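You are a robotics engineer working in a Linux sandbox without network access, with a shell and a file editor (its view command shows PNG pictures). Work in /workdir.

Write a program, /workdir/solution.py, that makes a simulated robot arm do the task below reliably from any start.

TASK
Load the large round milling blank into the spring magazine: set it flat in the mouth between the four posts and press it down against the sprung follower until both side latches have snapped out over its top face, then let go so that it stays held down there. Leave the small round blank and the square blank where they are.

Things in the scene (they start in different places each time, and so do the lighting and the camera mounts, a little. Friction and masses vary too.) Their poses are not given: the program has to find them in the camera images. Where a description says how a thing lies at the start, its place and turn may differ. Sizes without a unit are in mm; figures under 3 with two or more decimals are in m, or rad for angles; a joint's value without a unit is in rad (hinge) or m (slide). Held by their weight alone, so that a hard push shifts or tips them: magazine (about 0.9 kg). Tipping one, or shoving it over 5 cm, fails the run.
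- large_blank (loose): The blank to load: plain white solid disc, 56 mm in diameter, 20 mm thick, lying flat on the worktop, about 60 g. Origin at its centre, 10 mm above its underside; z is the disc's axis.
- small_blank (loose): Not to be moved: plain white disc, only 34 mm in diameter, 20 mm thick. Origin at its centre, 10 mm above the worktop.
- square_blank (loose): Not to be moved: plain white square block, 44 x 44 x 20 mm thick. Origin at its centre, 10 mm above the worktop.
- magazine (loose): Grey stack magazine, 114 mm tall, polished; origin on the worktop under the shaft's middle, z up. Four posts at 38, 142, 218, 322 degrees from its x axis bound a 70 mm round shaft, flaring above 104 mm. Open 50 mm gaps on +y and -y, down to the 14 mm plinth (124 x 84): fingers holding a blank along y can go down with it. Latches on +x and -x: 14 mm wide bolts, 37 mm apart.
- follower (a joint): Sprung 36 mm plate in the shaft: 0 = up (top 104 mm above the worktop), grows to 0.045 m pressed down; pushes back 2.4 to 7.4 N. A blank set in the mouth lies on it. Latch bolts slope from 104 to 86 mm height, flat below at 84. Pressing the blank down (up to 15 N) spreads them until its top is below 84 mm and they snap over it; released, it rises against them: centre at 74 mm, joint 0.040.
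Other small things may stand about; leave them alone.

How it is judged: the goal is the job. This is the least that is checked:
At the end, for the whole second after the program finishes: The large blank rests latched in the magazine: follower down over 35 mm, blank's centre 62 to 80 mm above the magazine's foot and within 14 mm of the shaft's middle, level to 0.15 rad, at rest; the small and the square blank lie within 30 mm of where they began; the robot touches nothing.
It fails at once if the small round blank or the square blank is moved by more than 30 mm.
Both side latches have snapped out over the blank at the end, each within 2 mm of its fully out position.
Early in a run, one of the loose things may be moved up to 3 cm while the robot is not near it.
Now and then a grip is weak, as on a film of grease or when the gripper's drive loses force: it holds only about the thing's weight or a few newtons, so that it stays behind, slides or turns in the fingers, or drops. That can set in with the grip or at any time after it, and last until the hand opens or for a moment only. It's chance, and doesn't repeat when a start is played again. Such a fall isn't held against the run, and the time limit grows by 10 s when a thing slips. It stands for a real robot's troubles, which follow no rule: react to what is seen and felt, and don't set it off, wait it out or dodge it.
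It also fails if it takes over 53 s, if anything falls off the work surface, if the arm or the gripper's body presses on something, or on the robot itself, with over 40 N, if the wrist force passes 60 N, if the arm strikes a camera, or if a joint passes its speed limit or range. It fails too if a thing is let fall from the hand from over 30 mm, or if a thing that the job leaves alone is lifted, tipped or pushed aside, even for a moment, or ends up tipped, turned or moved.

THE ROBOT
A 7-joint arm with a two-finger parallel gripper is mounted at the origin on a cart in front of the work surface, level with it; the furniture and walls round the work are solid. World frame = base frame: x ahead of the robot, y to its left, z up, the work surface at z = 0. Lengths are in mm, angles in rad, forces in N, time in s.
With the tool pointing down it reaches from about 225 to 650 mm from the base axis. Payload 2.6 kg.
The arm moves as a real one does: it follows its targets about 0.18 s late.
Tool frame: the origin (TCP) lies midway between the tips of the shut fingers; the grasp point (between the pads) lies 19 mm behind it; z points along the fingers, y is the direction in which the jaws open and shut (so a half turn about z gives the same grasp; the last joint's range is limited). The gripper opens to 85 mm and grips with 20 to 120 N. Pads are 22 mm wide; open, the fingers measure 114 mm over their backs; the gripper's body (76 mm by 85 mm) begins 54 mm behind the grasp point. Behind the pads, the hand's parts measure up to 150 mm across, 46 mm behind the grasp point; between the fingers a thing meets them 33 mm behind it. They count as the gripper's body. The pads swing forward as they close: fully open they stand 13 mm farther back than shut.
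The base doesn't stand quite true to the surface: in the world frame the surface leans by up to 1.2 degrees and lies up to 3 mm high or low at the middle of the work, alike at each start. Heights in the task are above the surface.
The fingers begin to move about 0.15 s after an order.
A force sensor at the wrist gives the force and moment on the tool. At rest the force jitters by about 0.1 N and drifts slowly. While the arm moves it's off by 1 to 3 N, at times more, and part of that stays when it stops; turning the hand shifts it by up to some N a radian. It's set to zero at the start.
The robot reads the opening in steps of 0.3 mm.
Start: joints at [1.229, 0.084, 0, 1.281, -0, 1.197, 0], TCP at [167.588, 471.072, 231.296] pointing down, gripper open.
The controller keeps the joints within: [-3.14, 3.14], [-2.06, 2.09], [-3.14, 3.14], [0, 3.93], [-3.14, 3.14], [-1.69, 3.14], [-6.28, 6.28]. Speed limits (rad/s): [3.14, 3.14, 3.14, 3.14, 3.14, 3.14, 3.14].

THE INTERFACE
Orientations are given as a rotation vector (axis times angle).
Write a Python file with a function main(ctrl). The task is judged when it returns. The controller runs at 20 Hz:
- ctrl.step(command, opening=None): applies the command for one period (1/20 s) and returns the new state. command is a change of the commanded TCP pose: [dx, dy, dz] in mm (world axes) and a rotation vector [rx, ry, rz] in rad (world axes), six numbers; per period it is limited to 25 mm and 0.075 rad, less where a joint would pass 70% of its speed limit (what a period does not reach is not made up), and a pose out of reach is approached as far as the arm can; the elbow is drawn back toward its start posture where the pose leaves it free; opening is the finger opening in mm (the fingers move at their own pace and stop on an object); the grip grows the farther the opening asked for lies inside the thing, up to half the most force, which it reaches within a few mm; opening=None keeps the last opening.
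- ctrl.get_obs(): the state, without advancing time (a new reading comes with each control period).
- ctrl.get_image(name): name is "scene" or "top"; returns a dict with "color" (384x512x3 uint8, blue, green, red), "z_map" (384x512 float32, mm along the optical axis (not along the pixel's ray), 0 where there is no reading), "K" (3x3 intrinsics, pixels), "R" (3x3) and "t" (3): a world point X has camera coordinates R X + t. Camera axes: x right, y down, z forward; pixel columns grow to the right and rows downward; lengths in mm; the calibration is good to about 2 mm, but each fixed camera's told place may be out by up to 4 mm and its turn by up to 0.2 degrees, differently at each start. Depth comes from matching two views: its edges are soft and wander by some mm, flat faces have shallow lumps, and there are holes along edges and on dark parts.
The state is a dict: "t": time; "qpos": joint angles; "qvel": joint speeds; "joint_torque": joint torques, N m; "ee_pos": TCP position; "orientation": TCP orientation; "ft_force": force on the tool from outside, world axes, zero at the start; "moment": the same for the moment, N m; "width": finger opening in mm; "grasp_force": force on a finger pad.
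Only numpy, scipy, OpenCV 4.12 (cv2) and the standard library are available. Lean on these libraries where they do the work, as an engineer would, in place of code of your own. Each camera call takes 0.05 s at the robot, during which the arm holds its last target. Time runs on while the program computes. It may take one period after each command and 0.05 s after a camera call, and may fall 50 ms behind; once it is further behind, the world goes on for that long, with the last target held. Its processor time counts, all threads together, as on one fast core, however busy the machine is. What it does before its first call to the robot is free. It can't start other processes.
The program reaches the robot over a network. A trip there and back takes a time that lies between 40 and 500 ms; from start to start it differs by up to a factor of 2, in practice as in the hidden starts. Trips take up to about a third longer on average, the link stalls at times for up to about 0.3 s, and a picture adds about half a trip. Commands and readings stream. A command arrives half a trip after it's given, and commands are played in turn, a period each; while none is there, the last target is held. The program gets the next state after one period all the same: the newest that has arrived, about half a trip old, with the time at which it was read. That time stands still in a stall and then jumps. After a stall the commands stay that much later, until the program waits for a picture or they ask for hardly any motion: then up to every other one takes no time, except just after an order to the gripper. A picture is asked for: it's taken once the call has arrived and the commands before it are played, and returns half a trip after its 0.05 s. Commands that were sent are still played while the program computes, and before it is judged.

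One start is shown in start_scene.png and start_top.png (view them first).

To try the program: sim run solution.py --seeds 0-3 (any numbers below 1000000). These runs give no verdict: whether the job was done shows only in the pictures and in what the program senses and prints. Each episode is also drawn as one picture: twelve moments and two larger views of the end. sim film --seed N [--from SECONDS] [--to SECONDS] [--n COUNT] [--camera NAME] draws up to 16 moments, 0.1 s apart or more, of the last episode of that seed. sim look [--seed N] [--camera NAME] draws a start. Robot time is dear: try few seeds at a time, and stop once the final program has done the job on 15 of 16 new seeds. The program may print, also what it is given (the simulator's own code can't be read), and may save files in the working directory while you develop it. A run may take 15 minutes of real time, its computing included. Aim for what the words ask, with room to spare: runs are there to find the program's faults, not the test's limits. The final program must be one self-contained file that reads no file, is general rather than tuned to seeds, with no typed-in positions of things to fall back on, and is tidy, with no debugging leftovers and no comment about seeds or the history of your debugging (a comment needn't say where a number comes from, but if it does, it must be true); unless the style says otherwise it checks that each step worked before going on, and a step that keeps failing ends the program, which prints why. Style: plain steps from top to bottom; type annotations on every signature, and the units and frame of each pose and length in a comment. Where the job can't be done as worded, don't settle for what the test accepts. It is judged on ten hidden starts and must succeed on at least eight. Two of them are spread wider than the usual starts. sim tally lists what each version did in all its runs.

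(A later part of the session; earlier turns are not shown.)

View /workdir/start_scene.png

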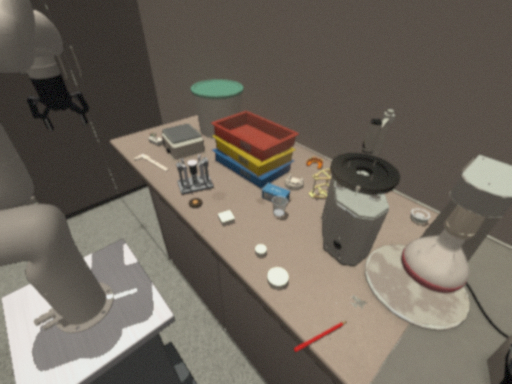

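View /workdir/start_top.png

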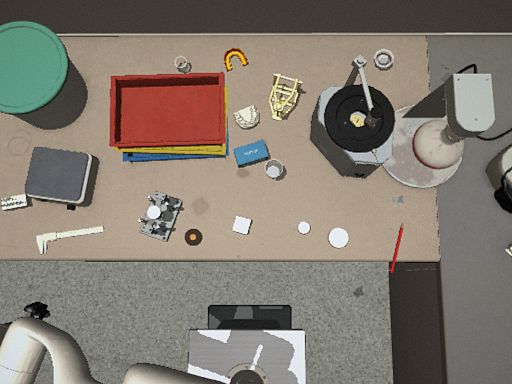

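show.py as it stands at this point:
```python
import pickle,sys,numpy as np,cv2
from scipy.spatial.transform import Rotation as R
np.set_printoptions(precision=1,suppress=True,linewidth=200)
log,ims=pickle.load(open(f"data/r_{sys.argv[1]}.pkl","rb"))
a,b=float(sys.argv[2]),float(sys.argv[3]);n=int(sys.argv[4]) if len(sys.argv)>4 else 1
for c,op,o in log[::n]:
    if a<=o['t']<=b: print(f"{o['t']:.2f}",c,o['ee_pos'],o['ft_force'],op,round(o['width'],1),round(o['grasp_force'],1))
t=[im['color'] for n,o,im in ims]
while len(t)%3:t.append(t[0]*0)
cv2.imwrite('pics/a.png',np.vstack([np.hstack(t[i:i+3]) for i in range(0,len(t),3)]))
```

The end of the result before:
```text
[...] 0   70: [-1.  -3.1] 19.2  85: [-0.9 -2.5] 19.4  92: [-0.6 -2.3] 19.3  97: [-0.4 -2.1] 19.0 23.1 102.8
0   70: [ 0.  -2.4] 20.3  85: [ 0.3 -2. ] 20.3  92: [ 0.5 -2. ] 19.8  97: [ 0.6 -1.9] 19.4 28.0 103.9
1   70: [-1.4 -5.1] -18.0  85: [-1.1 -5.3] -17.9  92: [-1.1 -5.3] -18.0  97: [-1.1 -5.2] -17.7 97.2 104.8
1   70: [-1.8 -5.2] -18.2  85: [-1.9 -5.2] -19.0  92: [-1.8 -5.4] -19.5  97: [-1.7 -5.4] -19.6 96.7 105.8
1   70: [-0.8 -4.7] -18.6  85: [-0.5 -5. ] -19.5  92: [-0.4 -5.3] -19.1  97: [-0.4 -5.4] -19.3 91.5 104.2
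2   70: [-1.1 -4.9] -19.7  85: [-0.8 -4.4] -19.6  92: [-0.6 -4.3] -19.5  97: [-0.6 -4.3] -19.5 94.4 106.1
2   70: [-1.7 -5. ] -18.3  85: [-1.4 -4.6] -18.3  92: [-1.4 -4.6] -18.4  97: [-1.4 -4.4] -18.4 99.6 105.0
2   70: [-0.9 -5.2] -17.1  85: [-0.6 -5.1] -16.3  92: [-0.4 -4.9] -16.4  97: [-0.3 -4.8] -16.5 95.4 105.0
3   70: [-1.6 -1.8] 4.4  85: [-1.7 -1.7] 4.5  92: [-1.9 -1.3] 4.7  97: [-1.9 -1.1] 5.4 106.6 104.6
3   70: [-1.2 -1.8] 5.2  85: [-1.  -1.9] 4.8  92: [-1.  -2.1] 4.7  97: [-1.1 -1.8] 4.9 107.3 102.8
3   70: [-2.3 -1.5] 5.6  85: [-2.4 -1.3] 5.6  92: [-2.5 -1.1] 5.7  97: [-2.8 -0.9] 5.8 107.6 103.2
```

```bash
cd /workdir; cat > solution.py <<'E'
"""Load the large round blank into the spring magazine.

The blank is picked up, set on the follower and released. Once the top camera shows it
lying in the mouth, it is pressed down with the fingertips until the latches hold it.
After every step the program looks again and goes on from what it sees.

Units: mm, rad, N, s. Positions (xy, xyz) are in the world frame, a "height" is measured
up from the worktop, and a "yaw" is a turn about the world's z axis from its x axis.
"""
from __future__ import annotations

from collections.abc import Callable
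from dataclasses import dataclass
from typing import Any

import cv2
import numpy as np
from scipy import ndimage
from scipy.spatial import KDTree
from scipy.spatial.transform import Rotation, Slerp

Array = np.ndarray

# The parts (mm).
BLANK_RADIUS = 28.0
BLANK_THICKNESS = 20.0
FOLLOWER_RADIUS = 18.0
FOLLOWER_HEIGHT = 104.0                             # its top, when it is up
SEATED_HEIGHT = FOLLOWER_HEIGHT + BLANK_THICKNESS   # top of a blank lying in the mouth
LATCHED_HEIGHT = 84.0                               # top of a blank held by the bolts
BOTTOM_HEIGHT = SEATED_HEIGHT - 45.0                # top of a blank pressed to the follower's stop
BOLT_GAP = 37.0                                     # between the bolts' tips, fully out

# The robot.
PERIOD = 0.05                # s
REACH = (225.0, 650.0)       # mm from the base axis
WORK_CENTRE = np.array([435.0, 0.0])   # xy of a box round what the arm reaches ahead of it (mm)
WORK_SPAN = np.array([215.0, 520.0])   # the box's half sides (mm)
OPEN_WIDTH = 82.0            # mm, to straddle the blank
GRIP_WIDTH = 46.0            # mm, far enough inside the blank for a firm grip
RELEASE_WIDTH = 74.0         # mm
PRESS_WIDTH = 26.0           # mm, puts the fingertips on the blank to either side of the bolts

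# The plan. Heights are those of the TCP (mm), speeds are peaks (mm/s).
GRASP_HEIGHT = 2.0           # above the blank's underside; the pads end 4 mm higher than the TCP
HOVER_HEIGHT = 55.0          # likewise: the open hand just over the blank
CARRY_HEIGHT = 136.0         # a held blank clears the posts
TRAVEL_HEIGHT = 160.0        # the fingertips clear a blank lying in the mouth
TRAVEL_SPEED = 450.0
CARRY_SPEED = 300.0
APPROACH_SPEED = 70.0
MAX_ROUNDS = 9               # of looking and acting


class Failure(Exception):
    """The job cannot go on."""


class Retry(Exception):
    """A step did not work; look again."""


@dataclass
class Magazine:
    centre: Array            # xy of the shaft's middle (mm)
    yaw: float               # of the axis through the latches (rad)


@dataclass
class Blank:
    centre: Array            # xy (mm)
    height: float            # of its top face (mm)


@dataclass
class Survey:
    """What both cameras showed with the arm out of the way."""
    top: View
    scene: View
    magazine: Magazine
    blank: Blank


# ---------------------------------------------------------------- geometry

def along(xy: Array, yaw: float) -> tuple[Array, Array]:
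    """Components (mm) of world offsets xy along and across the direction yaw."""
    c, s = np.cos(yaw), np.sin(yaw)
    return xy @ [c, s], xy @ [-s, c]


def length(vectors: Array) -> Array:
    return np.linalg.norm(vectors, axis=-1)


def offset_grid(half: float, cell: float = 1.0) -> Array:
    """A square grid of xy offsets (mm) from -half to half."""
    return np.moveaxis(np.mgrid[-half:half + cell / 2:cell, -half:half + cell / 2:cell], 0, -1).astype(np.float32)


def peak(score: Array) -> Array:
    """Index of a map's greatest value."""
    return np.array(np.unravel_index(score.argmax(), score.shape))


def plane_z(plane: Array, xy: Array) -> Array:
    """World z (mm) at xy of the plane z = plane[0] x + plane[1] y + plane[2]."""
    return xy @ plane[:2] + plane[2]


def fit_worktop(points: Array) -> Array:
    """The plane through those world points (xyz, mm) that lie on the worktop within reach."""
    x, y, z = points.reshape(-1, 3).T
    near = (x > REACH[0]) & (np.hypot(x, y) < REACH[1]) & (abs(z) < 20)
    design, z = np.column_stack([x[near], y[near], np.ones(near.sum())]), z[near]
    keep = np.ones(len(z), bool)
    for _ in range(6):
        plane = np.linalg.lstsq(design[keep], z[keep], rcond=None)[0]
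        error = z - design @ plane
        keep = abs(error) < 2.2 * error[keep].std()
    return plane


# ---------------------------------------------------------------- seeing

class View:
    """One picture: for each pixel its world xy (mm), its height (mm) and its log brightness."""

    def __init__(self, image: dict[str, Array], shift: Array, plane: Array | None) -> None:
        """shift: xyz correction (mm) of the camera's told place; plane: the worktop, if known."""
        self.K, self.R = np.asarray(image["K"]), np.asarray(image["R"])
        self.eye = -self.R.T @ image["t"] + shift   # xyz of the camera (mm)
        depth = image["z_map"]
        nearest = ndimage.distance_transform_edt(depth <= 0, return_distances=False, return_indices=True)
        depth = cv2.medianBlur(depth[tuple(nearest)], 3)
        v, u = np.indices(depth.shape)
        rays = np.stack([u, v, np.ones_like(u)], -1) @ (np.linalg.inv(self.K).T @ self.R)
        points = self.eye + rays * depth[..., None]
        self.plane = fit_worktop(points[::2, ::2]) if plane is None else plane
        self.xy = points[..., :2]
        self.height = (points[..., 2] - plane_z(self.plane, self.xy)).astype(np.float32)
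        self.shade = np.log(cv2.cvtColor(image["color"], cv2.COLOR_BGR2GRAY).astype(np.float32) + 30)

    def rectify(self, layer: Array, centre: Array, half: Array | float, height: float, cell: float = 1.0) -> Array:
        """Resample a layer on the level `height`: item [i, j] lies at xy = centre - half + cell (i, j) (mm)."""
        corner = centre - half
        origin = np.append(corner, plane_z(self.plane, corner) + height) - self.eye
        grid = np.column_stack([[0, cell, cell * self.plane[1]], [cell, 0, cell * self.plane[0]], origin])
        rows, columns = (2 * np.broadcast_to(half, 2) / cell).astype(int) + 1
        return cv2.warpPerspective(layer, self.K @ self.R @ grid, (columns, rows),
                                   flags=cv2.INTER_LINEAR | cv2.WARP_INVERSE_MAP, borderMode=cv2.BORDER_REPLICATE)


def find_disc(view: View, radius: float, height: float, centre: Array, span: Array | float) -> Array | None:
    """xy of a bright disc with its top face at `height`, at most `span` from centre (all mm)."""
    pad = radius + 6
    offsets = offset_grid(pad)
    r = length(offsets) + 1e-6
    # The share of the rim along which the picture brightens inward.
    slopes = np.gradient(cv2.GaussianBlur(view.rectify(view.shade, centre, span + pad, height), (0, 0), 1.2))
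    strength = np.hypot(*slopes) + 0.01
    ring = np.exp(-0.5 * (r - radius) ** 2)
    inward = -offsets * (ring / ring.sum() / r)[..., None]
    rim = sum(cv2.matchTemplate(slopes[k] / strength, inward[..., k], cv2.TM_CCORR) for k in (0, 1))
    # The share of the face that lies at the right height.
    level = (abs(view.rectify(view.height, centre, span + pad, height) - height) < 9).astype(np.float32)
    face = (r < radius - 6).astype(np.float32)
    cover = cv2.matchTemplate(level, face / face.sum(), cv2.TM_CCORR)
    score = np.where(cover > 0.5, rim, 0)
    print("  disc", radius, height, np.round(centre - span + peak(score), 1), round(float(score.max()), 2), round(float(cover[tuple(peak(score))]), 2))  # DBG
    return centre - span + peak(score) if score.max() > 0.5 else None


def find_magazine(top: View, known: Magazine | None) -> Magazine:
    """Find the bar that the latches form at the mouth's height, then the follower in its middle."""
    centre, span = (WORK_CENTRE, WORK_SPAN) if known is None else (known.centre, 50.0)
    pad, cell = 80.0, 2.0
    height = top.rectify(top.height, centre, span + pad, FOLLOWER_HEIGHT, cell)
    tall = ((height > 70) & (height < 135)).astype(np.float32)
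    fits = []
    for yaw in np.radians(np.arange(-90, 90, 9)):
        u, v = np.abs(along(offset_grid(pad, cell), yaw))
        r = np.hypot(u, v)
        bar = (u < 60) & ((v < 7) | ((u > 42) & (v < 14)) | (r < 17))
        around = (r < pad) & ((v > 36) | ((u > 46) & (v > 22)) | (u > 68))
        score = cv2.matchTemplate(tall, (bar / bar.sum() - around / around.sum()).astype(np.float32), cv2.TM_CCORR)
        fits.append((score.max(), yaw, centre - span + cell * peak(score)))
    score, yaw, middle = max(fits, key=lambda fit: fit[0])
    if score < 0.55:
        raise Retry("the magazine is not to be seen")
    points = centre - span - pad + cell * np.argwhere(tall)
    u, v = along(points - middle, yaw)
    front, back = (points[(abs(u - end) < 15) & (abs(v) < 24)].mean(0) for end in (55, -55))
    middle, yaw = (front + back) / 2, float(np.arctan2(*(front - back)[::-1]))
    print("  mag", round(float(score), 2), middle.round(1), np.degrees(yaw).round(1))  # DBG
    # Depth edges are some mm out, so the follower's outline, now or as last seen, is the better centre.
    follower = find_disc(top, FOLLOWER_RADIUS, FOLLOWER_HEIGHT, middle, 10.0)
    if follower is not None:
        return Magazine(follower, yaw)
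    unmoved = known is not None and length(middle - known.centre) < 9
    return Magazine(known.centre if unmoved else middle, yaw)


def find_blank(top: View, magazine: Magazine) -> Blank:
    """The large blank: in the mouth, under the latches or on the worktop."""
    for height, centre, span in ((SEATED_HEIGHT, magazine.centre, 20.0), (LATCHED_HEIGHT, magazine.centre, 20.0),
                                 (BLANK_THICKNESS, WORK_CENTRE, WORK_SPAN)):
        found = find_disc(top, BLANK_RADIUS, height, centre, span)
        if found is not None:
            return Blank(found, height)
    raise Retry("the large blank is not to be seen lying flat")


def compare(before: View, now: View, centre: Array, height: float, radius: float) -> tuple[Array, float]:
    """Compare two pictures of a thing at xy `centre`, skipping what the hand above it hides (all mm).

    Returns the thing's xy shift (mm) and the area (mm^2) round it whose height has changed.
    """
    search, half = 34, int(radius) + 50
    level = 0.8 * height
    old, new = (view.rectify(np.minimum(view.height, height + 30), centre, half, level) for view in (before, now))
    seen = ndimage.distance_transform_edt(np.maximum(old, new) < height + 18) > 8
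    r = length(offset_grid(half))
    inner = np.s_[search:-search, search:-search]
    mask = (seen & (r < radius + 16))[inner].astype(np.float32)
    cost = cv2.matchTemplate(old, new[inner], cv2.TM_SQDIFF, mask=mask)
    changed = seen & (r < half) & (abs(new - old) > 0.6 * height)
    print("  compare", search - peak(-cost), changed.sum(), mask.sum())  # DBG
    return (search - peak(-cost)).astype(float), float(changed.sum())


# ---------------------------------------------------------------- planning

def obstacles(survey: Survey) -> tuple[Array, Array]:
    """xy and heights (mm) of all that stands on the worktop, the large blank aside."""
    top = survey.top
    raised = ndimage.binary_opening(top.height > 7, np.ones((2, 2)))
    raised &= (length(top.xy - survey.blank.centre) > BLANK_RADIUS + 8) & (length(top.xy) < REACH[1] + 100)
    raised &= top.xy[..., 0] > top.eye[0] + 40   # nearer than that is the arm, at its lookout
    return top.xy[raised], top.height[raised]


def choose_grasp_yaw(survey: Survey) -> float:
    """A yaw of the hand with room for it, as near to the magazine's yaw as that allows."""
    xy, height = obstacles(survey)
    near = length(xy - survey.blank.centre) < 130
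    xy, height = xy[near] - survey.blank.centre, height[near]
    options = []
    for turn in np.radians(np.arange(-90, 91, 7.5)):
        u, v = np.abs(along(xy, survey.magazine.yaw + turn))
        # The hand's half sizes grow with height: pads, knuckles, body.
        half_u = np.select([height < 35, height < 65], [12, 20], 45)
        half_v = np.select([height < 35, height < 50], [56, 66], 75)
        room = np.hypot(np.maximum(u - half_u, 0), np.maximum(v - half_v, 0)).min(initial=100)
        options.append((min(room, 20) - 3 * abs(turn), room, survey.magazine.yaw + turn))
    _, room, yaw = max(options)
    print("  grasp yaw", np.degrees(yaw - survey.magazine.yaw).round(), round(room))  # DBG
    if room < 2:
        raise Retry("there is no room for the fingers beside the blank")
    return float(yaw)


def plan_route(survey: Survey) -> tuple[Array, float]:
    """A low way to the magazine's side over bare worktop: its points (xy, mm) and the TCP's height (mm)."""
    start, goal = survey.blank.centre, survey.magazine.centre
    xy, height = obstacles(survey)
    bare = survey.top.xy[::2, ::2][abs(survey.top.height[::2, ::2]) < 7]
    edge = np.percentile(bare[(abs(bare[:, 1] - start[1]) < 150) & (bare[:, 0] > REACH[0]), 0], 1)   # its x (mm)
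    things = KDTree(xy[::3])
    routes = []
    for share in (0.15, 0.3, 0.45):
        for swing in np.arange(-100, 101, 20):
            via = start + share * (goal - start) + [swing, 0]
            end = goal + (via - goal) * min(1, 135 / length(via - goal))
            points = np.vstack([np.linspace(start, via, 10), np.linspace(via, end, 10)])
            room = np.minimum(things.query(points, distance_upper_bound=60)[0], points[:, 0] - edge - 40)
            cost = length(via - start) + length(goal - via) + 30 * np.maximum(45 - room, 0).mean()
            routes.append((cost if length(via) < REACH[1] - 20 else np.inf, np.array([via, end]), points))
    _, corners, points = min(routes, key=lambda route: route[0])
    gap = KDTree(points).query(xy, distance_upper_bound=100)[0]
    needed = np.where(gap < 60, height + 18, np.where(gap < 90, height - 30, 0)).max(initial=0)
    print("  route", corners.round(), needed, edge)  # DBG
    return corners, float(np.clip(needed, 38, CARRY_HEIGHT))


# ---------------------------------------------------------------- moving

class Robot:
    """The arm and its cameras. Keeps the commanded TCP pose and the newest state."""

    def __init__(self, ctrl: Any) -> None:
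        self.ctrl = ctrl
        self.state = ctrl.get_obs()
        self.position = np.array(self.state["ee_pos"], float)            # commanded xyz (mm)
        self.rotation = Rotation.from_rotvec(self.state["orientation"])  # commanded, tool to world
        self.shifts = {"top": np.zeros(3), "scene": np.zeros(3)}         # camera corrections, xyz (mm)
        self.worktop: Array | None = None                                # plane, see plane_z

    def look(self, camera: str) -> View:
        view = View(self.ctrl.get_image(camera), self.shifts[camera], self.worktop)
        self.state = self.ctrl.get_obs()
        return view

    def height(self) -> float:
        """The TCP's measured height (mm)."""
        return float(self.state["ee_pos"][2] - plane_z(self.worktop, self.state["ee_pos"][:2]))

    def push(self) -> float:
        """The upward force on the tool (N), with the sensor's offset."""
        return float(self.state["ft_force"][2])

    def step(self, position: Array, rotation: Rotation, opening: float | None = None) -> None:
        """Command a TCP pose (xyz, mm; tool to world) for one period."""
        turn = (rotation * self.rotation.inv()).as_rotvec()
        self.state = self.ctrl.step(np.concatenate([position - self.position, turn]), opening)
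        self.position, self.rotation = position, rotation

    def wait(self, seconds: float, until: Callable[[], bool] = lambda: False, opening: float | None = None) -> bool:
        """Hold the pose; returns whether `until` came true in that time."""
        for _ in range(round(seconds / PERIOD)):
            if until():
                return True
            self.step(self.position, self.rotation, opening)
        return until()

    def move(self, xy: Array, height: float, speed: float, yaw: float | None = None,
             opening: float | None = None, watch: Callable[[], None] = lambda: None) -> None:
        """Go straight to xy and height (mm), square to the worktop. `watch` may raise to stop the move."""
        start, goal, rotation = self.position, np.append(xy, plane_z(self.worktop, xy) + height), self.rotation
        if yaw is not None:
            lean = Rotation.from_rotvec([self.worktop[1], -self.worktop[0], 0])
            rotation = lean * Rotation.from_euler("xz", [np.pi, yaw])
        turn = Slerp([0, 1], Rotation.concatenate([self.rotation, rotation]))
        distance, angle = length(goal - start), (rotation * self.rotation.inv()).magnitude()
        # A cubic profile, kept within the speed, 1500 mm/s^2 and 1.3 rad/s.
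        duration = max(1.5 * distance / speed, np.sqrt(6 * distance / 1500), 1.5 * angle / 1.3, PERIOD)
        for s in np.linspace(0, 1, int(np.ceil(duration / PERIOD)) + 1)[1:]:
            share = s * s * (3 - 2 * s)
            self.step(start + share * (goal - start), turn(share), opening)
            watch()

    def settle(self, tolerance: float, watch: Callable[[], None] = lambda: None) -> None:
        """Wait until the TCP is within tolerance (mm) of its commanded place."""
        def arrived() -> bool:
            watch()
            return bool(length(self.state["ee_pos"] - self.position) < tolerance)
        if not self.wait(2.0, arrived):
            raise Retry("the arm does not reach its target")

    def rise(self, height: float) -> None:
        """Go straight up to at least that height (mm)."""
        if self.position[2] - plane_z(self.worktop, self.position[:2]) < height - 1:
            self.move(self.position[:2], height, CARRY_SPEED)

    def guard(self, limit: float, what: str) -> Callable[[], None]:
        """A watch that raises once the upward force has grown by `limit` (N)."""
        zero = self.push()

        def watch() -> None:
            if self.push() - zero > limit:
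                raise Retry(what)
        return watch

    def check_grip(self) -> None:
        if self.state["width"] < 2 * BLANK_RADIUS - 6:
            raise Retry("the blank slipped out of the fingers")

    def release(self) -> None:
        if not self.wait(2.0, lambda: self.state["width"] > RELEASE_WIDTH - 4, RELEASE_WIDTH):
            raise Failure("the fingers do not open")


# ---------------------------------------------------------------- the steps

def align_cameras(robot: Robot) -> None:
    """Measure the worktop, and move both cameras to the mean of where they see the large blank."""
    for _ in range(3):
        top, scene = robot.look("top"), robot.look("scene")
        from_top = find_disc(top, BLANK_RADIUS, BLANK_THICKNESS, WORK_CENTRE, WORK_SPAN)
        if from_top is None:
            continue
        from_scene = find_disc(scene, BLANK_RADIUS, BLANK_THICKNESS, from_top, 18.0)
        again = find_disc(robot.look("top"), BLANK_RADIUS, BLANK_THICKNESS, from_top, 5.0)
        if from_scene is None or again is None or length(again - from_top) > 2:
            continue
        robot.worktop = (top.plane + scene.plane) / 2
        middle = (from_top + from_scene) / 2
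        for name, view, seen in (("top", top, from_top), ("scene", scene, from_scene)):
            robot.shifts[name] = np.append(middle - seen, plane_z(robot.worktop - view.plane, middle))
        print("  shifts", robot.shifts, robot.worktop)  # DBG
        return
    raise Failure("the two cameras do not both show the large blank")


def take_survey(robot: Robot, last: Survey | None) -> Survey:
    """Draw the arm back, if it has been at work, and find the magazine and the blank."""
    if last is not None:
        robot.rise(TRAVEL_HEIGHT)
        # Just behind the top camera's foot, on the magazine's side, the arm hides nothing from either camera.
        lookout = np.array([last.top.eye[0] - 30, last.magazine.centre[1]])
        robot.move(lookout, TRAVEL_HEIGHT, TRAVEL_SPEED, last.magazine.yaw)
        robot.settle(25)
    scene, top = robot.look("scene"), robot.look("top")
    magazine = find_magazine(top, last.magazine if last else None)
    return Survey(top, scene, magazine, find_blank(top, magazine))


def grasp(robot: Robot, survey: Survey, yaw: float) -> None:
    """Straddle the blank and grip it, unless something has moved since the survey."""
    blank = survey.blank
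    underside = blank.height - BLANK_THICKNESS
    robot.move(blank.centre, max(TRAVEL_HEIGHT, underside + HOVER_HEIGHT), TRAVEL_SPEED, yaw, OPEN_WIDTH)
    robot.move(blank.centre, underside + HOVER_HEIGHT, CARRY_SPEED)
    robot.settle(4)
    scene = robot.look("scene")
    shift, changed = compare(survey.scene, scene, blank.centre, blank.height, BLANK_RADIUS)
    if length(shift) > 3.5 or changed > 150:
        raise Retry("the blank or a thing beside it has moved")
    watch = robot.guard(7, "the fingers met something on their way down")
    robot.move(blank.centre, underside + GRASP_HEIGHT, APPROACH_SPEED, watch=watch)
    robot.settle(1.5, watch)
    robot.wait(2.0, lambda: robot.state["grasp_force"] > 25 or robot.state["width"] < GRIP_WIDTH + 2, GRIP_WIDTH)
    print("  grip", robot.state["width"], robot.state["grasp_force"])  # DBG
    if abs(robot.state["width"] - 2 * BLANK_RADIUS) > 4:
        raise Retry("the fingers did not close on the blank")


def set_in_mouth(robot: Robot, survey: Survey) -> None:
    """Fetch the blank, lay it on the follower and let go."""
    magazine, blank = survey.magazine, survey.blank
    if blank.height == SEATED_HEIGHT:
        grasp(robot, survey, magazine.yaw)
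    else:
        corners, height = plan_route(survey)
        grasp(robot, survey, choose_grasp_yaw(survey))
        robot.move(blank.centre, height, CARRY_SPEED, watch=robot.check_grip)
        robot.move(corners[0], height, CARRY_SPEED, watch=robot.check_grip)
        robot.move(corners[1], height, CARRY_SPEED, magazine.yaw, watch=robot.check_grip)
    robot.move(robot.position[:2], CARRY_HEIGHT, CARRY_SPEED, watch=robot.check_grip)
    robot.move(magazine.centre, CARRY_HEIGHT, CARRY_SPEED, watch=robot.check_grip)
    robot.settle(3, robot.check_grip)
    shift, _ = compare(survey.scene, robot.look("scene"), magazine.centre, FOLLOWER_HEIGHT, 60)
    if length(shift) > 3.5:
        magazine.centre = magazine.centre + shift
        robot.move(magazine.centre, CARRY_HEIGHT, CARRY_SPEED, watch=robot.check_grip)
        robot.settle(1.5, robot.check_grip)
    robot.check_grip()
    watch = robot.guard(9, "the blank met something on its way into the mouth")
    robot.move(magazine.centre, FOLLOWER_HEIGHT + GRASP_HEIGHT - 2, APPROACH_SPEED, watch=watch)
    robot.settle(2.5, watch)
    robot.release()


def press_home(robot: Robot, survey: Survey) -> None:
    """Press the blank down to the follower's stop, which lies 5 mm past the latching depth."""
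    spot = (survey.magazine.centre + survey.blank.centre) / 2
    robot.move(spot, TRAVEL_HEIGHT - 15, TRAVEL_SPEED, survey.magazine.yaw, PRESS_WIDTH)
    robot.settle(3)
    zero = robot.push()
    robot.move(spot, LATCHED_HEIGHT + 4, 50, watch=robot.guard(25, "the blank jams in the shaft"))
    for _ in range(60):
        if robot.push() - zero > 20:
            break
        robot.step(robot.position - [0, 0, 0.4], robot.rotation)
    robot.wait(0.4)
    print("  pressed", robot.height(), robot.push() - zero)  # DBG
    robot.move(spot, LATCHED_HEIGHT + 6, 40)


def load_blank(robot: Robot) -> None:
    align_cameras(robot)
    survey, trouble = None, "the blank does not stay latched"
    for _ in range(MAX_ROUNDS):
        try:
            survey = take_survey(robot, survey)
            offset = length(survey.blank.centre - survey.magazine.centre)
            print("  offset", along(survey.blank.centre - survey.magazine.centre, survey.magazine.yaw))  # DBG
            if survey.blank.height == LATCHED_HEIGHT:
                return
            if survey.blank.height == SEATED_HEIGHT and offset < 10:
                press_home(robot, survey)
            else:
                set_in_mouth(robot, survey)
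        except Retry as retry:
            trouble = str(retry)
            print(f"{robot.state['t']:.1f} s: {trouble}")
    raise Failure(trouble)


def main(ctrl: Any) -> None:
    cv2.setNumThreads(1)
    try:
        load_blank(Robot(ctrl))
    except Failure as failure:
        print(f"Stopped: {failure}.")
    else:
        print("The blank is latched in the magazine.")
E
cat solution.py wrap_tail.py > dev.py; sim run dev.py --seeds 0-2
```

```text
seed 0: ran (24.31 s, 0.19 s of it while the program computed)
  peaks (forces smoothed over 0.04 s; joint_speed as a share of its limit): {'wrist_N': 28.16, 'joint_speed': 0.33}
  printed:
    [0.19] top
    [0.44] scene
      disc 28.0 20.0 [517. -81.] 0.88 1.0
      disc 28.0 20.0 [513. -81.] 0.78 1.0
    [0.69] top
      disc 28.0 20.0 [517. -80.] 0.88 1.0
      shifts {'top': array([-2.        ,  0.        ,  1.05880651]), 'scene': array([ 2.        ,  0.        , -1.05880651])} [ 0.00389186 -0.01144887 -1.49733203]
    [0.95] scene
    [1.20] top
      mag 0.86 [481.2 313.8] -17.2
      disc 18.0 104.0 [483.2 318.8] 0.89 1.0
      disc 28.0 124.0 [463.2 298.8] 0.0 0.0
      disc 28.0 84.0 [463.2 298.8] 0.0 0.08
      disc 28.0 20.0 [515. -81.] 0.88 0.99
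      offset (np.float64(148.66931290801028), np.float64(-372.4559755577139))
      route [[570. -21.]
     [517. 188.]] 141.7873 345.06598467165026
      grasp yaw -30.0 21
    [4.94] scene
      compare [0 0] 0 4227.0
      grip 54.108000000000004 57.0374321937561
    [10.81] scene
      compare [0 0] 29 17930.0
    [14.03] scene
    [14.28] top
      mag 0.91 [482.3 313.9] -20.0
      disc 18.0 104.0 [472.3 303.9] 0.0 0.18
      disc 28.0 124.0 [484.2 319.8] 0.89 0.99
      offset (np.float64(0.5986787405039458), np.float64(1.2812430548762437))
      pressed 78.67451030754619 27.659456929805255
    [22.63] scene
    [22.88] top
      mag 0.92 [480.6 314. ] -19.4
      disc 18.0 104.0 [470.6 304. ] 0.0 0.0
      disc 28.0 124.0 [463.2 298.8] 0.0 0.0
      disc 28.0 84.0 [486.2 320.8] 0.77 0.99
      offset (np.float64(2.164018729424314), np.float64(2.8839249190470926))
    The blank is latched in the magazine.
    log 341bcade
seed 1: ran (23.4 s, 0.17 s of it while the program computed)
  peaks (forces smoothed over 0.04 s; joint_speed as a share of its limit): {'wrist_N': 25.62, 'joint_speed': 0.35}
  printed:
    [0.16] top
    [0.36] scene
      disc 28.0 20.0 [ 453. -139.] 0.89 1.0
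      disc 28.0 20.0 [ 457. -144.] 0.81 1.0
    [0.57] top
      disc 28.0 20.0 [ 453. -139.] 0.89 1.0
      shifts {'top': array([ 2.        , -2.5       , -1.78894033]), 'scene': array([-2.        ,  2.5       ,  1.78894033])} [ 0.00440067 -0.01045074 -1.62500293]
    [0.77] scene
    [0.97] top
      mag 0.86 [507.8 256. ] 20.0
      disc 18.0 104.0 [508.8 258. ] 0.89 0.89
      disc 28.0 124.0 [488.8 238. ] 0.0 0.0
      disc 28.0 84.0 [488.8 238. ] 0.0 0.16
      disc 28.0 20.0 [ 455. -141.] 0.89 1.0
      offset (np.float64(-187.14566496623394), np.float64(-356.4439073491591))
      route [[419.  39.]
     [458. 133.]] 44.229576 346.8164228403191
      grasp yaw 0.0 47
    [4.56] scene
      compare [0 0] 27 5947.0
      grip 53.784000000000006 63.29245090484619
    [10.37] scene
      compare [1 1] 25 17238.0
    [13.43] scene
    [13.62] top
      mag 0.92 [506.6 255.1] 20.2
      disc 18.0 104.0 [496.6 245.1] 0.0 0.14
      disc 28.0 124.0 [507.8 258. ] 0.91 0.95
      offset (np.float64(-0.9384830616472023), np.float64(0.3453252713041625))
      pressed 78.36896771200354 24.607299208242807
    [21.79] scene
    [22.00] top
      mag 0.87 [505.7 253.5] 20.5
      disc 18.0 104.0 [495.7 243.5] 0.0 0.0
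      disc 28.0 124.0 [488.8 238. ] 0.0 0.0
      disc 28.0 84.0 [509.8 260. ] 0.76 0.95
      offset (np.float64(1.6379226101017785), np.float64(1.5222383267141113))
    The blank is latched in the magazine.
    log 2a57833a
seed 2: ran (23.72 s, 0.17 s of it while the program computed)
  peaks (forces smoothed over 0.04 s; joint_speed as a share of its limit): {'wrist_N': 27.8, 'joint_speed': 0.4}
  printed:
    [0.17] top
    [0.40] scene
      disc 28.0 20.0 [554. -56.] 0.9 1.0
      disc 28.0 20.0 [548. -54.] 0.79 1.0
    [0.64] top
      disc 28.0 20.0 [554. -56.] 0.9 1.0
      shifts {'top': array([-3.        ,  1.        ,  0.40309556]), 'scene': array([ 3.        , -1.        , -0.40309556])} [ 0.00800872 -0.01077831 -4.31706273]
    [0.88] scene
    [1.11] top
      mag 0.85 [523.2 177.5] -18.7
      disc 18.0 104.0 [525.2 181.5] 0.85 0.95
      disc 28.0 124.0 [505.2 161.5] 0.0 0.0
      disc 28.0 84.0 [505.2 161.5] 0.0 0.07
      disc 28.0 20.0 [551. -55.] 0.9 1.0
      offset (np.float64(100.26559008227322), np.float64(-215.76923823545567))
      route [[563.  16.]
     [555.  50.]] 145.35156 346.9531398980305
      grasp yaw 0.0 28
    [4.62] scene
      compare [0 1] 0 5075.0
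      grip 53.784000000000006 63.94525408744812
    [9.56] scene
      compare [11 29] 1394 16947.0
    [13.55] scene
    [13.80] top
      mag 0.89 [530.7 205.1] -19.7
      disc 18.0 104.0 [520.7 195.1] 0.0 0.17
      disc 28.0 124.0 [537.2 213.5] 0.89 1.0
      offset (np.float64(-0.07126639269225582), np.float64(3.161474513778758))
      pressed 79.38100847711556 26.414408241776638
    [22.07] scene
    [22.30] top
      mag 0.9 [530.9 205.4] -18.7
      disc 18.0 104.0 [520.9 195.4] 0.0 0.0
      disc 28.0 124.0 [516.2 190.5] 0.0 0.0
      disc 28.0 84.0 [539.2 213.5] 0.72 1.0
      offset (np.float64(1.8800699279056206), np.float64(3.803332363360446))
    The blank is latched in the magazine.
    log 2bc85537
seed 0 drawn, picture: /workdir/pics/film_9_0.png
seed 1 drawn, picture: /workdir/pics/film_9_1.png
seed 2 drawn, picture: /workdir/pics/film_9_2.png
3 run
```

View /workdir/pics/film_9_2.png

```bash
cd /workdir; python3 show.py 2bc85537 9.5 21.5 2; cat > v8.py <<'E'
import pickle,sys,numpy as np,cv2,solution as S,io,contextlib
rows=[]
for tag in sys.argv[1:]:
  log,ims=pickle.load(open(f"data/r_{tag}.pkl","rb"))
  tops=[S.View(im,np.zeros(3),None) for n,o,im in ims if n=='top'][-2:]
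  t=[]
  for v,H in zip(tops,(124,84)):
    m=S.find_magazine(v,None)
    g=np.exp(v.rectify(v.shade,m.centre,60.,H,.4))-30
    t.append(cv2.cvtColor(g.clip(0,255).astype('u1'),cv2.COLOR_GRAY2BGR))
    t.append(cv2.applyColorMap(((v.rectify(v.height,m.centre,60.,H,.4)-60)*3.5).clip(0,255).astype('u1'),cv2.COLORMAP_TURBO))
  n,o,im=[i for i in ims if i[0]=='scene' and 50<i[1]['width']<58][-1]
  q=im['K']@(im['R']@o['ee_pos']+im['t']);c=(q[:2]/q[2]).astype(int)
  t.append(cv2.resize(im['color'][c[1]-25:c[1]+25,c[0]-25:c[0]+25],(301,301),interpolation=cv2.INTER_CUBIC))
  rows.append(np.hstack(t))
cv2.imwrite('pics/b.png',np.vstack(rows))
E
python3 v8.py 341bcade 2a57833a 2bc85537 >/dev/null
```

View /workdir/pics/b.png

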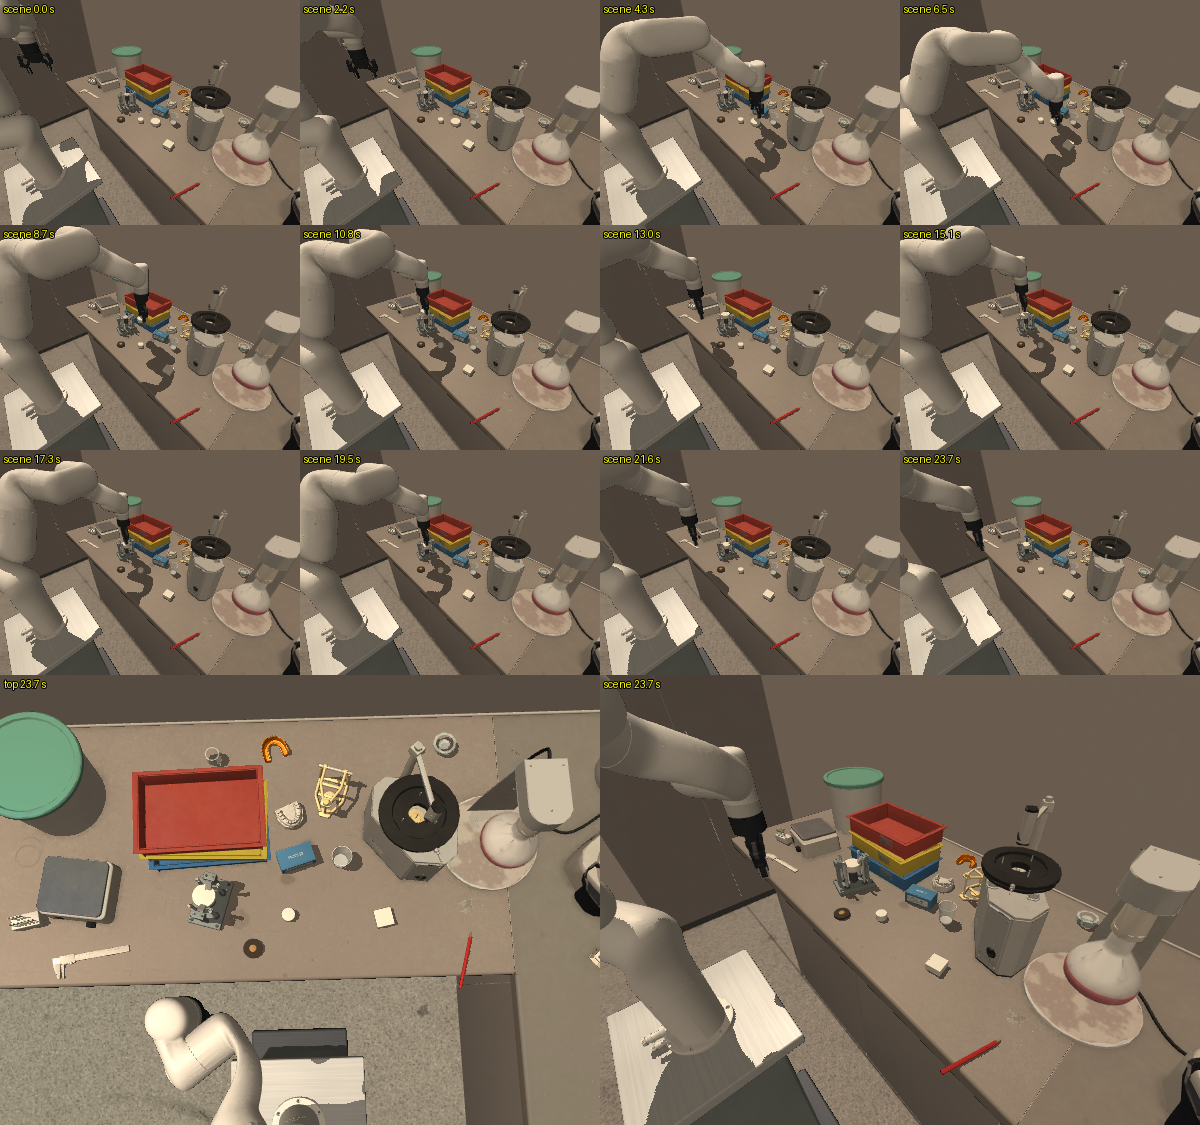

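```text
9.67 [526.9 186.1 133.9] [525.  181.5 133.7] [-0.9 -0.4 -0.6] None 53.8 64.0
9.77 [530.7 196.  133.8] [525.1 181.5 133.7] [-0.9 -0.6 -0.6] None 53.8 64.0
9.87 [534.5 206.  133.7] [525.7 182.9 133.7] [-1.2 -0.8 -0.8] None 53.8 64.0
9.97 [536.2 210.5 133.7] [527.9 188.2 133.6] [-1.1 -1.3 -0. ] None 53.8 64.0
10.07 [536.2 210.5 133.7] [531.2 196.8 133.7] [-1.  -0.7  0.2] None 53.8 64.0
10.16 [536.2 210.5 133.7] [533.8 204.4 133.6] [-0.8  0.2 -0.5] None 53.8 64.0
10.26 [536.2 210.5 133.7] [535.3 208.8 133.5] [-0.8 -0.5 -0.5] None 53.8 64.0
10.36 [536.2 210.5 133.2] [535.7 210.2 133.4] [-0.7 -0.5 -0.7] None 53.8 64.0
10.47 [536.2 210.5 129.9] [535.9 210.4 133.4] [-0.9 -0.5 -0.7] None 53.8 64.0
10.57 [536.2 210.5 124.4] [536.  210.5 133.3] [-0.9 -0.4 -0.7] None 53.8 64.0
10.67 [536.2 210.5 117.7] [536.2 210.5 132.1] [-0.7 -0.3 -0.7] None 53.8 64.0
10.76 [536.2 210.5 111. ] [536.2 210.5 129. ] [-0.7 -0.1 -0.6] None 53.8 64.0
10.87 [536.2 210.5 105.5] [536.2 210.5 123.3] [-1.  -0.7 -0.4] None 53.8 64.0
10.97 [536.2 210.5 102.2] [536.2 210.5 117. ] [-0.9 -0.  -0.6] None 53.8 64.0
11.07 [536.2 210.5 101.7] [536.1 210.5 110.7] [-1.4 -0.5 -0.2] None 53.8 64.0
11.16 [536.2 210.5 101.7] [535.9 210.4 105.9] [-0.9 -0.1 -0.7] None 53.8 64.0
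11.27 [536.2 210.5 101.7] [536.  210.4 102.9] [-1.3 -0.5  1.3] 74.0 53.8 64.2
11.37 [536.2 210.5 101.7] [536.2 210.5 102.2] [-1.3 -0.7  1.5] 74.0 53.8 64.2
11.47 [536.2 210.5 101.7] [536.3 210.6 102.1] [-1.3 -0.6  1.5] 74.0 53.8 64.2
11.57 [536.2 210.5 101.7] [536.3 210.6 102. ] [-1.  -0.5  0.1] 74.0 63.2 0.0
11.67 [536.2 210.5 103.3] [536.2 210.5 101.8] [-0.9 -0.4  0.1] None 73.9 0.0
11.77 [536.2 210.5 113.8] [536.2 210.5 101.7] [-0.9 -0.3  0.1] None 73.9 0.0
11.87 [536.2 210.5 129.7] [536.1 210.5 102. ] [-0.7 -0.5 -0.2] None 73.9 0.0
11.97 [536.2 210.5 145.6] [535.7 210.3 105.5] [-0.8  0.  -0.2] None 73.9 0.0
12.07 [536.2 210.5 156.1] [535.7 210.3 115.3] [-0.6 -0.2 -0.6] None 73.9 0.0
12.17 [534.4 210.5 157.7] [536.  210.4 129.6] [-0.4  0.4 -1.2] None 73.9 0.0
12.27 [521.3 210.5 157.6] [536.5 210.6 144. ] [-0.3 -1.1  0.7] None 73.9 0.0
12.37 [497.7 210.5 157.4] [536.5 210.7 153.4] [-0.6  0.1  0.5] None 73.9 0.0
12.47 [466.4 210.5 157.1] [531.6 210.6 156.8] [ 0.  -1.1  0.3] None 73.9 0.0
12.57 [430.3 210.5 156.9] [518.  210.4 157.5] [ 0.6 -0.4 -0.4] None 73.9 0.0
12.67 [392.  210.5 156.6] [495.2 210.6 157.6] [ 0.3 -0.6  0.5] None 73.9 0.0
12.77 [354.5 210.5 156.3] [465.  211.1 157.7] [ 0.4 -0.1  0.6] None 73.9 0.0
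12.87 [320.4 210.5 156. ] [429.9 211.5 157.9] [-0.8  1.6  0.8] None 73.9 0.0
12.97 [292.6 210.5 155.8] [392.5 211.9 157.9] [-0.5 -1.1  0. ] None 73.9 0.0
13.07 [273.9 210.5 155.6] [355.8 212.1 157.7] [-1.1 -0.1 -0.2] None 73.9 0.0
13.17 [267.  210.5 155.6] [322.7 212.  157.3] [-0.8 -0.2  0.3] None 73.9 0.0
13.27 [267.  210.5 155.6] [296.  211.7 156.7] [-1.4  1.4 -0.1] None 73.9 0.0
13.85 [268.8 210.5 155.5] [267.1 210.5 155.6] [-0.8 -0.5 -0. ] 26.0 73.9 0.0
13.95 [282.  210.6 154.8] [267.  210.5 155.6] [-0.7 -0.3 -0.1] 26.0 73.9 0.0
14.05 [305.6 210.7 153.7] [267.6 210.5 155.5] [-1.  -0.3  0.1] 26.0 73.9 0.0
14.15 [336.9 210.9 152.2] [272.3 210.7 155.3] [-1.4 -0.5  0.3] 26.0 63.5 0.0
14.25 [373.2 211.1 150.5] [285.8 211.1 155. ] [-2.2 -0.2  0. ] 26.0 48.6 0.0
14.35 [411.5 211.3 148.7] [308.3 211.7 154.4] [-1.8 -0.8 -0.4] 26.0 33.4 0.0
14.45 [449.1 211.5 146.9] [338.3 212.4 153.4] [-1.5 -0.4  0.3] 26.0 25.9 0.0
14.55 [483.2 211.7 145.2] [373.3 212.8 152. ] [-2.2 -0.2 -0.9] 26.0 25.9 0.0
14.65 [511.1 211.9 143.9] [410.6 213.  150.3] [-1.6  0.8  0.8] 26.0 25.9 0.0
14.75 [529.8 212.  143. ] [447.3 212.9 148.5] [-0.3 -0.4  1.1] 26.0 25.9 0.0
14.85 [536.7 212.  142.7] [480.6 212.6 146.5] [-0.2  0.  -0.8] 26.0 25.9 0.0
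14.95 [536.7 212.  142.7] [507.5 212.3 144.8] [-1.1 -1.3  0.2] None 25.9 0.0
15.05 [536.7 212.  142.7] [525.3 211.9 143.4] [ 0.1 -0.6  0.1] None 25.9 0.0
15.15 [536.7 212.  142.7] [533.2 211.7 142.6] [-0.4 -0.2  0.2] None 25.9 0.0
15.25 [536.7 212.  142.6] [535.7 211.8 142.5] [-1.  -0.2 -0.1] None 25.9 0.0
15.35 [536.7 212.  141.5] [536.4 211.9 142.5] [-1.1 -0.2 -0. ] None 25.9 0.0
15.44 [536.7 212.  139.5] [536.6 212.  142.6] [-0.8 -0.3  0.2] None 25.9 0.0
15.55 [536.7 212.  136.8] [536.7 212.  142.3] [-0.9 -0.2  0.2] None 25.9 0.0
15.65 [536.7 212.  133.3] [536.8 212.  141.3] [-0.8 -0.2  0.2] None 25.9 0.0
15.75 [536.7 212.  129.3] [536.8 212.1 139.3] [-1.  -0.1  0.3] None 25.9 0.0
15.85 [536.7 212.  124.9] [536.8 212.1 136.6] [-1.1 -0.1  0.4] None 25.9 0.0
15.95 [536.7 212.  120.3] [536.8 212.1 133.2] [-0.3 -0.4  0.3] None 25.9 0.0
16.05 [536.7 212.  115.4] [536.8 212.  129.3] [-0.9 -0.4  0.3] None 25.9 0.0
16.15 [536.7 212.  110.5] [536.8 212.  125. ] [-1.2 -0.6 -0.1] None 25.9 0.0
16.25 [536.7 212.  105.8] [536.8 212.  120.5] [-1.3 -0.8  1.8] None 25.9 0.8
16.35 [536.7 212.  101.2] [536.9 212.1 116. ] [-1.3 -0.6  3.5] None 25.9 1.5
16.45 [536.7 212.   97. ] [537.1 212.2 111.6] [-1.8 -0.6  4.5] None 25.9 2.4
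16.55 [536.7 212.   93.3] [537.4 212.4 107.4] [-1.8 -1.   5.9] None 25.9 3.0
16.65 [536.7 212.   90.1] [537.8 212.5 103.6] [-3.1 -2.3 15.7] None 25.9 8.0
16.75 [536.7 212.   87.8] [538.  212.5  99.5] [-0.8 -0.3  4.7] None 25.9 2.2
16.85 [536.7 212.   86.2] [537.9 212.5  95.5] [-0.3 -0.5  4.9] None 25.9 2.4
16.95 [536.7 212.   85.7] [537.9 212.4  92.4] [-0.3 -0.5  5.3] None 25.9 2.6
17.05 [536.7 212.   84.9] [537.9 212.4  90.1] [-0.6 -0.3  5.4] None 25.9 2.7
17.15 [536.7 212.   84.1] [537.9 212.4  88.6] [-1.  -0.3  5.5] None 25.9 2.8
17.25 [536.7 212.   83.3] [537.9 212.4  87.7] [-0.9 -0.4  5.6] None 25.9 2.8
17.35 [536.7 212.   82.5] [537.9 212.4  86.9] [-1.1 -0.3  5.8] None 25.9 2.9
17.45 [536.7 212.   81.7] [537.9 212.4  86.2] [-1.1 -0.6  5.6] None 25.9 2.9
17.55 [536.7 212.   80.9] [537.9 212.4  85.4] [-1.1 -0.6  5.9] None 25.9 2.9
17.65 [536.7 212.   80.1] [538.  212.4  84.6] [-1.2 -0.9  6.1] None 25.9 3.0
17.75 [536.7 212.   79.3] [538.  212.4  83.8] [-1.4 -0.9  5.8] None 25.9 3.0
17.84 [536.7 212.   78.5] [538.  212.4  83.1] [-1.3 -0.7  6.4] None 25.9 3.1
17.95 [536.7 212.   77.7] [538.  212.3  82.1] [-1.1 -0.8  5.8] None 25.9 2.9
18.05 [536.7 212.   76.9] [538.  212.3  81.3] [-0.9 -0.9  6. ] None 25.9 2.9
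18.15 [536.7 212.   76.1] [538.  212.3  80.6] [-1.1 -0.8  5.8] None 25.9 2.9
18.25 [536.7 212.   75.3] [538.  212.3  79.8] [-1.  -0.7  6.3] None 25.9 3.0
18.35 [536.7 212.   74.5] [538.  212.3  79. ] [-1.  -0.9  6.2] None 25.9 3.0
18.45 [536.7 212.   73.7] [538.  212.3  78.2] [-1.2 -0.7  6.3] None 25.9 3.1
18.55 [536.7 212.   72.9] [538.  212.3  77.5] [-3.1 -1.3 10.4] None 25.9 5.2
18.64 [536.7 212.   72.1] [538.3 212.4  77.5] [-3.1 -1.3 11.5] None 25.9 5.7
18.75 [536.7 212.   71.3] [538.7 212.6  77.4] [-3.5 -1.6 13.9] None 25.9 6.9
18.85 [536.7 212.   70.5] [538.9 212.7  77.3] [-5.9 -2.5 17.7] None 25.9 8.8
18.95 [536.7 212.   69.7] [539.  212.8  77.2] [-8.3 -3.2 21.4] None 25.9 10.7
18.97 [536.7 212.   69.7] [539.  212.8  77.2] [-8.7 -3.3 22. ] None 25.9 11.0
19.15 [536.7 212.   69.7] [539.6 213.   77.1] [-9.2 -3.6 25.8] None 25.9 12.8
19.25 [536.7 212.   69.7] [539.9 213.1  77.1] [-9.4 -3.6 26.2] None 25.9 13.1
19.35 [536.7 212.   69.7] [539.9 213.2  77.1] [-9.4 -3.7 26.3] None 25.9 13.1
19.45 [536.7 212.   70.7] [540.  213.2  77.1] [-9.3 -3.6 26.3] None 25.9 13.1
19.55 [536.7 212.   73.3] [540.  213.2  77.1] [-9.5 -3.6 26.3] None 25.9 13.1
19.65 [536.7 212.   76.8] [539.9 213.2  77.1] [-8.3 -3.2 24.1] None 25.9 12.1
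19.75 [536.7 212.   80.6] [539.8 213.1  77.3] [-4.  -1.5 16.3] None 25.9 8.1
19.85 [536.7 212.   84.1] [539.5 213.   77.7] [0.4 0.1 5.9] None 25.9 3.1
19.95 [536.7 212.   86.7] [538.6 212.8  79.1] [0.6 0.4 5.4] None 25.9 3.0
20.05 [536.7 212.   87.7] [538.4 212.8  82.2] [0.2 0.3 5.8] None 25.9 2.8
20.15 [536.7 212.   93.8] [537.3 212.3  84.1] [-0.8 -0.4 -0.4] None 25.9 0.0
20.24 [536.7 212.  108.7] [536.9 212.1  85.8] [-0.8 -0.3 -0.2] None 25.9 0.0
20.35 [536.7 212.  127.5] [536.7 212.   87.9] [-0.8 -0.7 -0.5] None 25.9 0.0
20.45 [536.7 212.  144.9] [536.2 211.8  93.6] [-0.9 -0.4 -0.5] None 25.9 0.0
20.54 [536.7 212.  156.1] [536.2 211.8 104.5] [-1.  -0.1 -1.3] None 25.9 0.0
20.65 [534.9 212.  157.7] [536.6 212.  122.5] [-0.9  0.7  0.1] None 25.9 0.0
20.75 [521.8 211.9 157.6] [537.  212.2 139.3] [-0.6  0.5  0.8] None 25.9 0.0
20.85 [498.1 211.8 157.4] [537.3 212.3 151.3] [-0.7 -0.5  0.8] None 25.9 0.0
20.95 [466.8 211.6 157.1] [534.2 212.2 156.3] [ 0.3 -0.7  0.5] None 25.9 0.0
21.05 [430.6 211.4 156.9] [522.8 211.9 157.4] [0.1 0.2 1. ] None 25.9 0.0
21.15 [392.2 211.2 156.5] [502.1 211.9 157.5] [-0.9 -0.7  0. ] None 25.9 0.0
21.25 [354.6 211.  156.2] [473.5 212.1 157.7] [-1.3  0.6 -0.3] None 25.9 0.0
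21.35 [320.5 210.8 156. ] [439.3 212.4 157.8] [-0.9  0.2  0.2] None 25.9 0.0
21.44 [292.7 210.7 155.8] [405.3 212.5 157.9] [-1.2 -1.  -0. ] None 25.9 0.0
```

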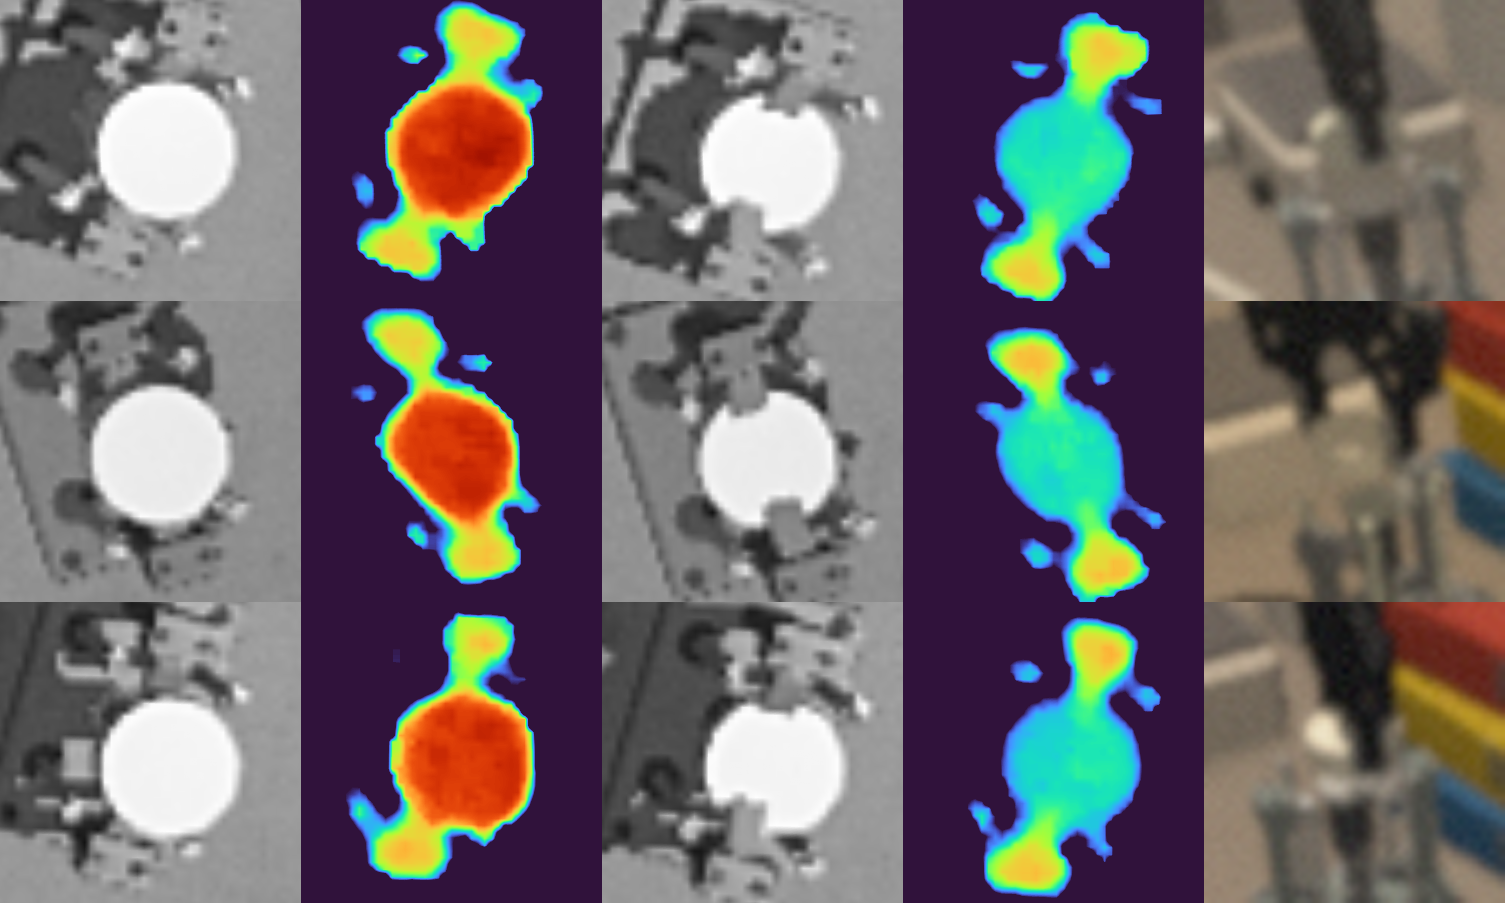

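```bash
cd /workdir; cat > v9.py <<'E'
import pickle,numpy as np,cv2,solution as S
from scipy import ndimage
log,ims=pickle.load(open("data/r_2bc85537.pkl","rb"))
sc=[im for n,o,im in ims if n=='scene']
A=S.View(sc[1],np.zeros(3),None);V=[S.View(i,np.zeros(3),A.plane) for i in sc[2:4]]
for lo,lev in ((-9,.8),(-9,.6),(.5,.85),(.7,.9),(.7,1),(.8,.95)):
  for B in V:
    height=104;radius=60;centre=np.array([522.,182])
    search, half = 38, int(radius) + 54
    old, new = (v.rectify(np.clip(v.height,lo*height, height + 30), centre, half, lev*height) for v in (A,B))
    seen = ndimage.distance_transform_edt(np.maximum(old, new) < height + 18) > 8
    r = S.length(S.offset_grid(half)); inner = np.s_[search:-search, search:-search]
    mask = (seen & (r < radius + 16))[inner].astype(np.float32)
    cost = cv2.matchTemplate(old, new[inner], cv2.TM_SQDIFF, mask=mask)
    print(lo,lev,search-S.peak(-cost),end=' ')
  print()
for tag in ("341bcade","2a57833a","2bc85537"):
  log,ims=pickle.load(open(f"data/r_{tag}.pkl","rb"))
  v=S.View(ims[-1][2],np.zeros(3),None);m=S.find_magazine(v,None);b=S.find_blank(v,m)
  sh=v.rectify(v.shade,b.centre,40.,86.);u,w=S.along(S.offset_grid(40.),m.yaw)
  print(np.round([sh[(abs(u-k)<=.7)&(abs(w)<3)].mean() for k in range(-30,31,2)],1))
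  print(v.height[(v.xy[...,0]>560)&(v.xy[...,0]<700)&(abs(v.xy[...,1]-220)<100)].max(), v.xy[(v.height>130)&(abs(v.xy[...,1]-220)<200)&(v.xy[...,0]>400)][:,0].min())
E
python3 v9.py
```

```text
-9 0.8 [10 27] -9 0.8 [11 29] 
-9 0.6 [ 9 26] -9 0.6 [10 27] 
0.5 0.85 [10 27] 0.5 0.85 [11 30] 
0.7 0.9 [10 27] 0.7 0.9 [10 28] 
0.7 1 [10 27] 0.7 1 [10 27] 
0.8 0.95 [10 27] 0.8 0.95 [10 27] 
  mag 0.93 [483.1 313.9] -19.7
  disc 18.0 104.0 [473.1 303.9] 0.0 0.0
  disc 28.0 124.0 [463.1 293.9] 0.0 0.0
  disc 28.0 84.0 [488.1 320.9] 0.77 1.0
[5.2 5.2 5.2 5.1 5.2 5.5 5.6 5.6 5.6 5.6 5.6 5.6 5.6 5.6 5.6 5.6 5.6 5.6
 5.6 5.6 5.6 5.6 5.6 5.6 5.4 5.3 5.2 5.2 5.2 5.3 5.3]
174.39172 627.4978671759478
  mag 0.88 [504.3 256.1] 20.4
  disc 18.0 104.0 [494.3 246.1] 0.0 0.0
  disc 28.0 124.0 [484.3 236.1] 0.0 0.0
  disc 28.0 84.0 [507.3 262.1] 0.76 0.96
[5.1 5.1 5.1 5.1 5.1 5.3 5.5 5.6 5.6 5.6 5.6 5.6 5.6 5.6 5.6 5.6 5.6 5.6
 5.6 5.6 5.6 5.6 5.6 5.4 5.2 5.  5.1 5.1 5.1 5.1 5.1]
174.2198 619.1834266399502
  mag 0.9 [536.4 203.9] -19.2
  disc 18.0 104.0 [526.4 193.9] 0.0 0.0
  disc 28.0 124.0 [516.4 183.9] 0.0 0.0
  disc 28.0 84.0 [542.4 212.9] 0.72 1.0
[5.1 5.  5.3 5.3 5.5 5.6 5.6 5.6 5.6 5.6 5.6 5.6 5.6 5.6 5.6 5.6 5.6 5.6
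 5.6 5.6 5.6 5.6 5.5 5.4 5.3 5.3 5.3 5.3 5.3 5.2 5.2]
174.89607 624.2176209684499
```

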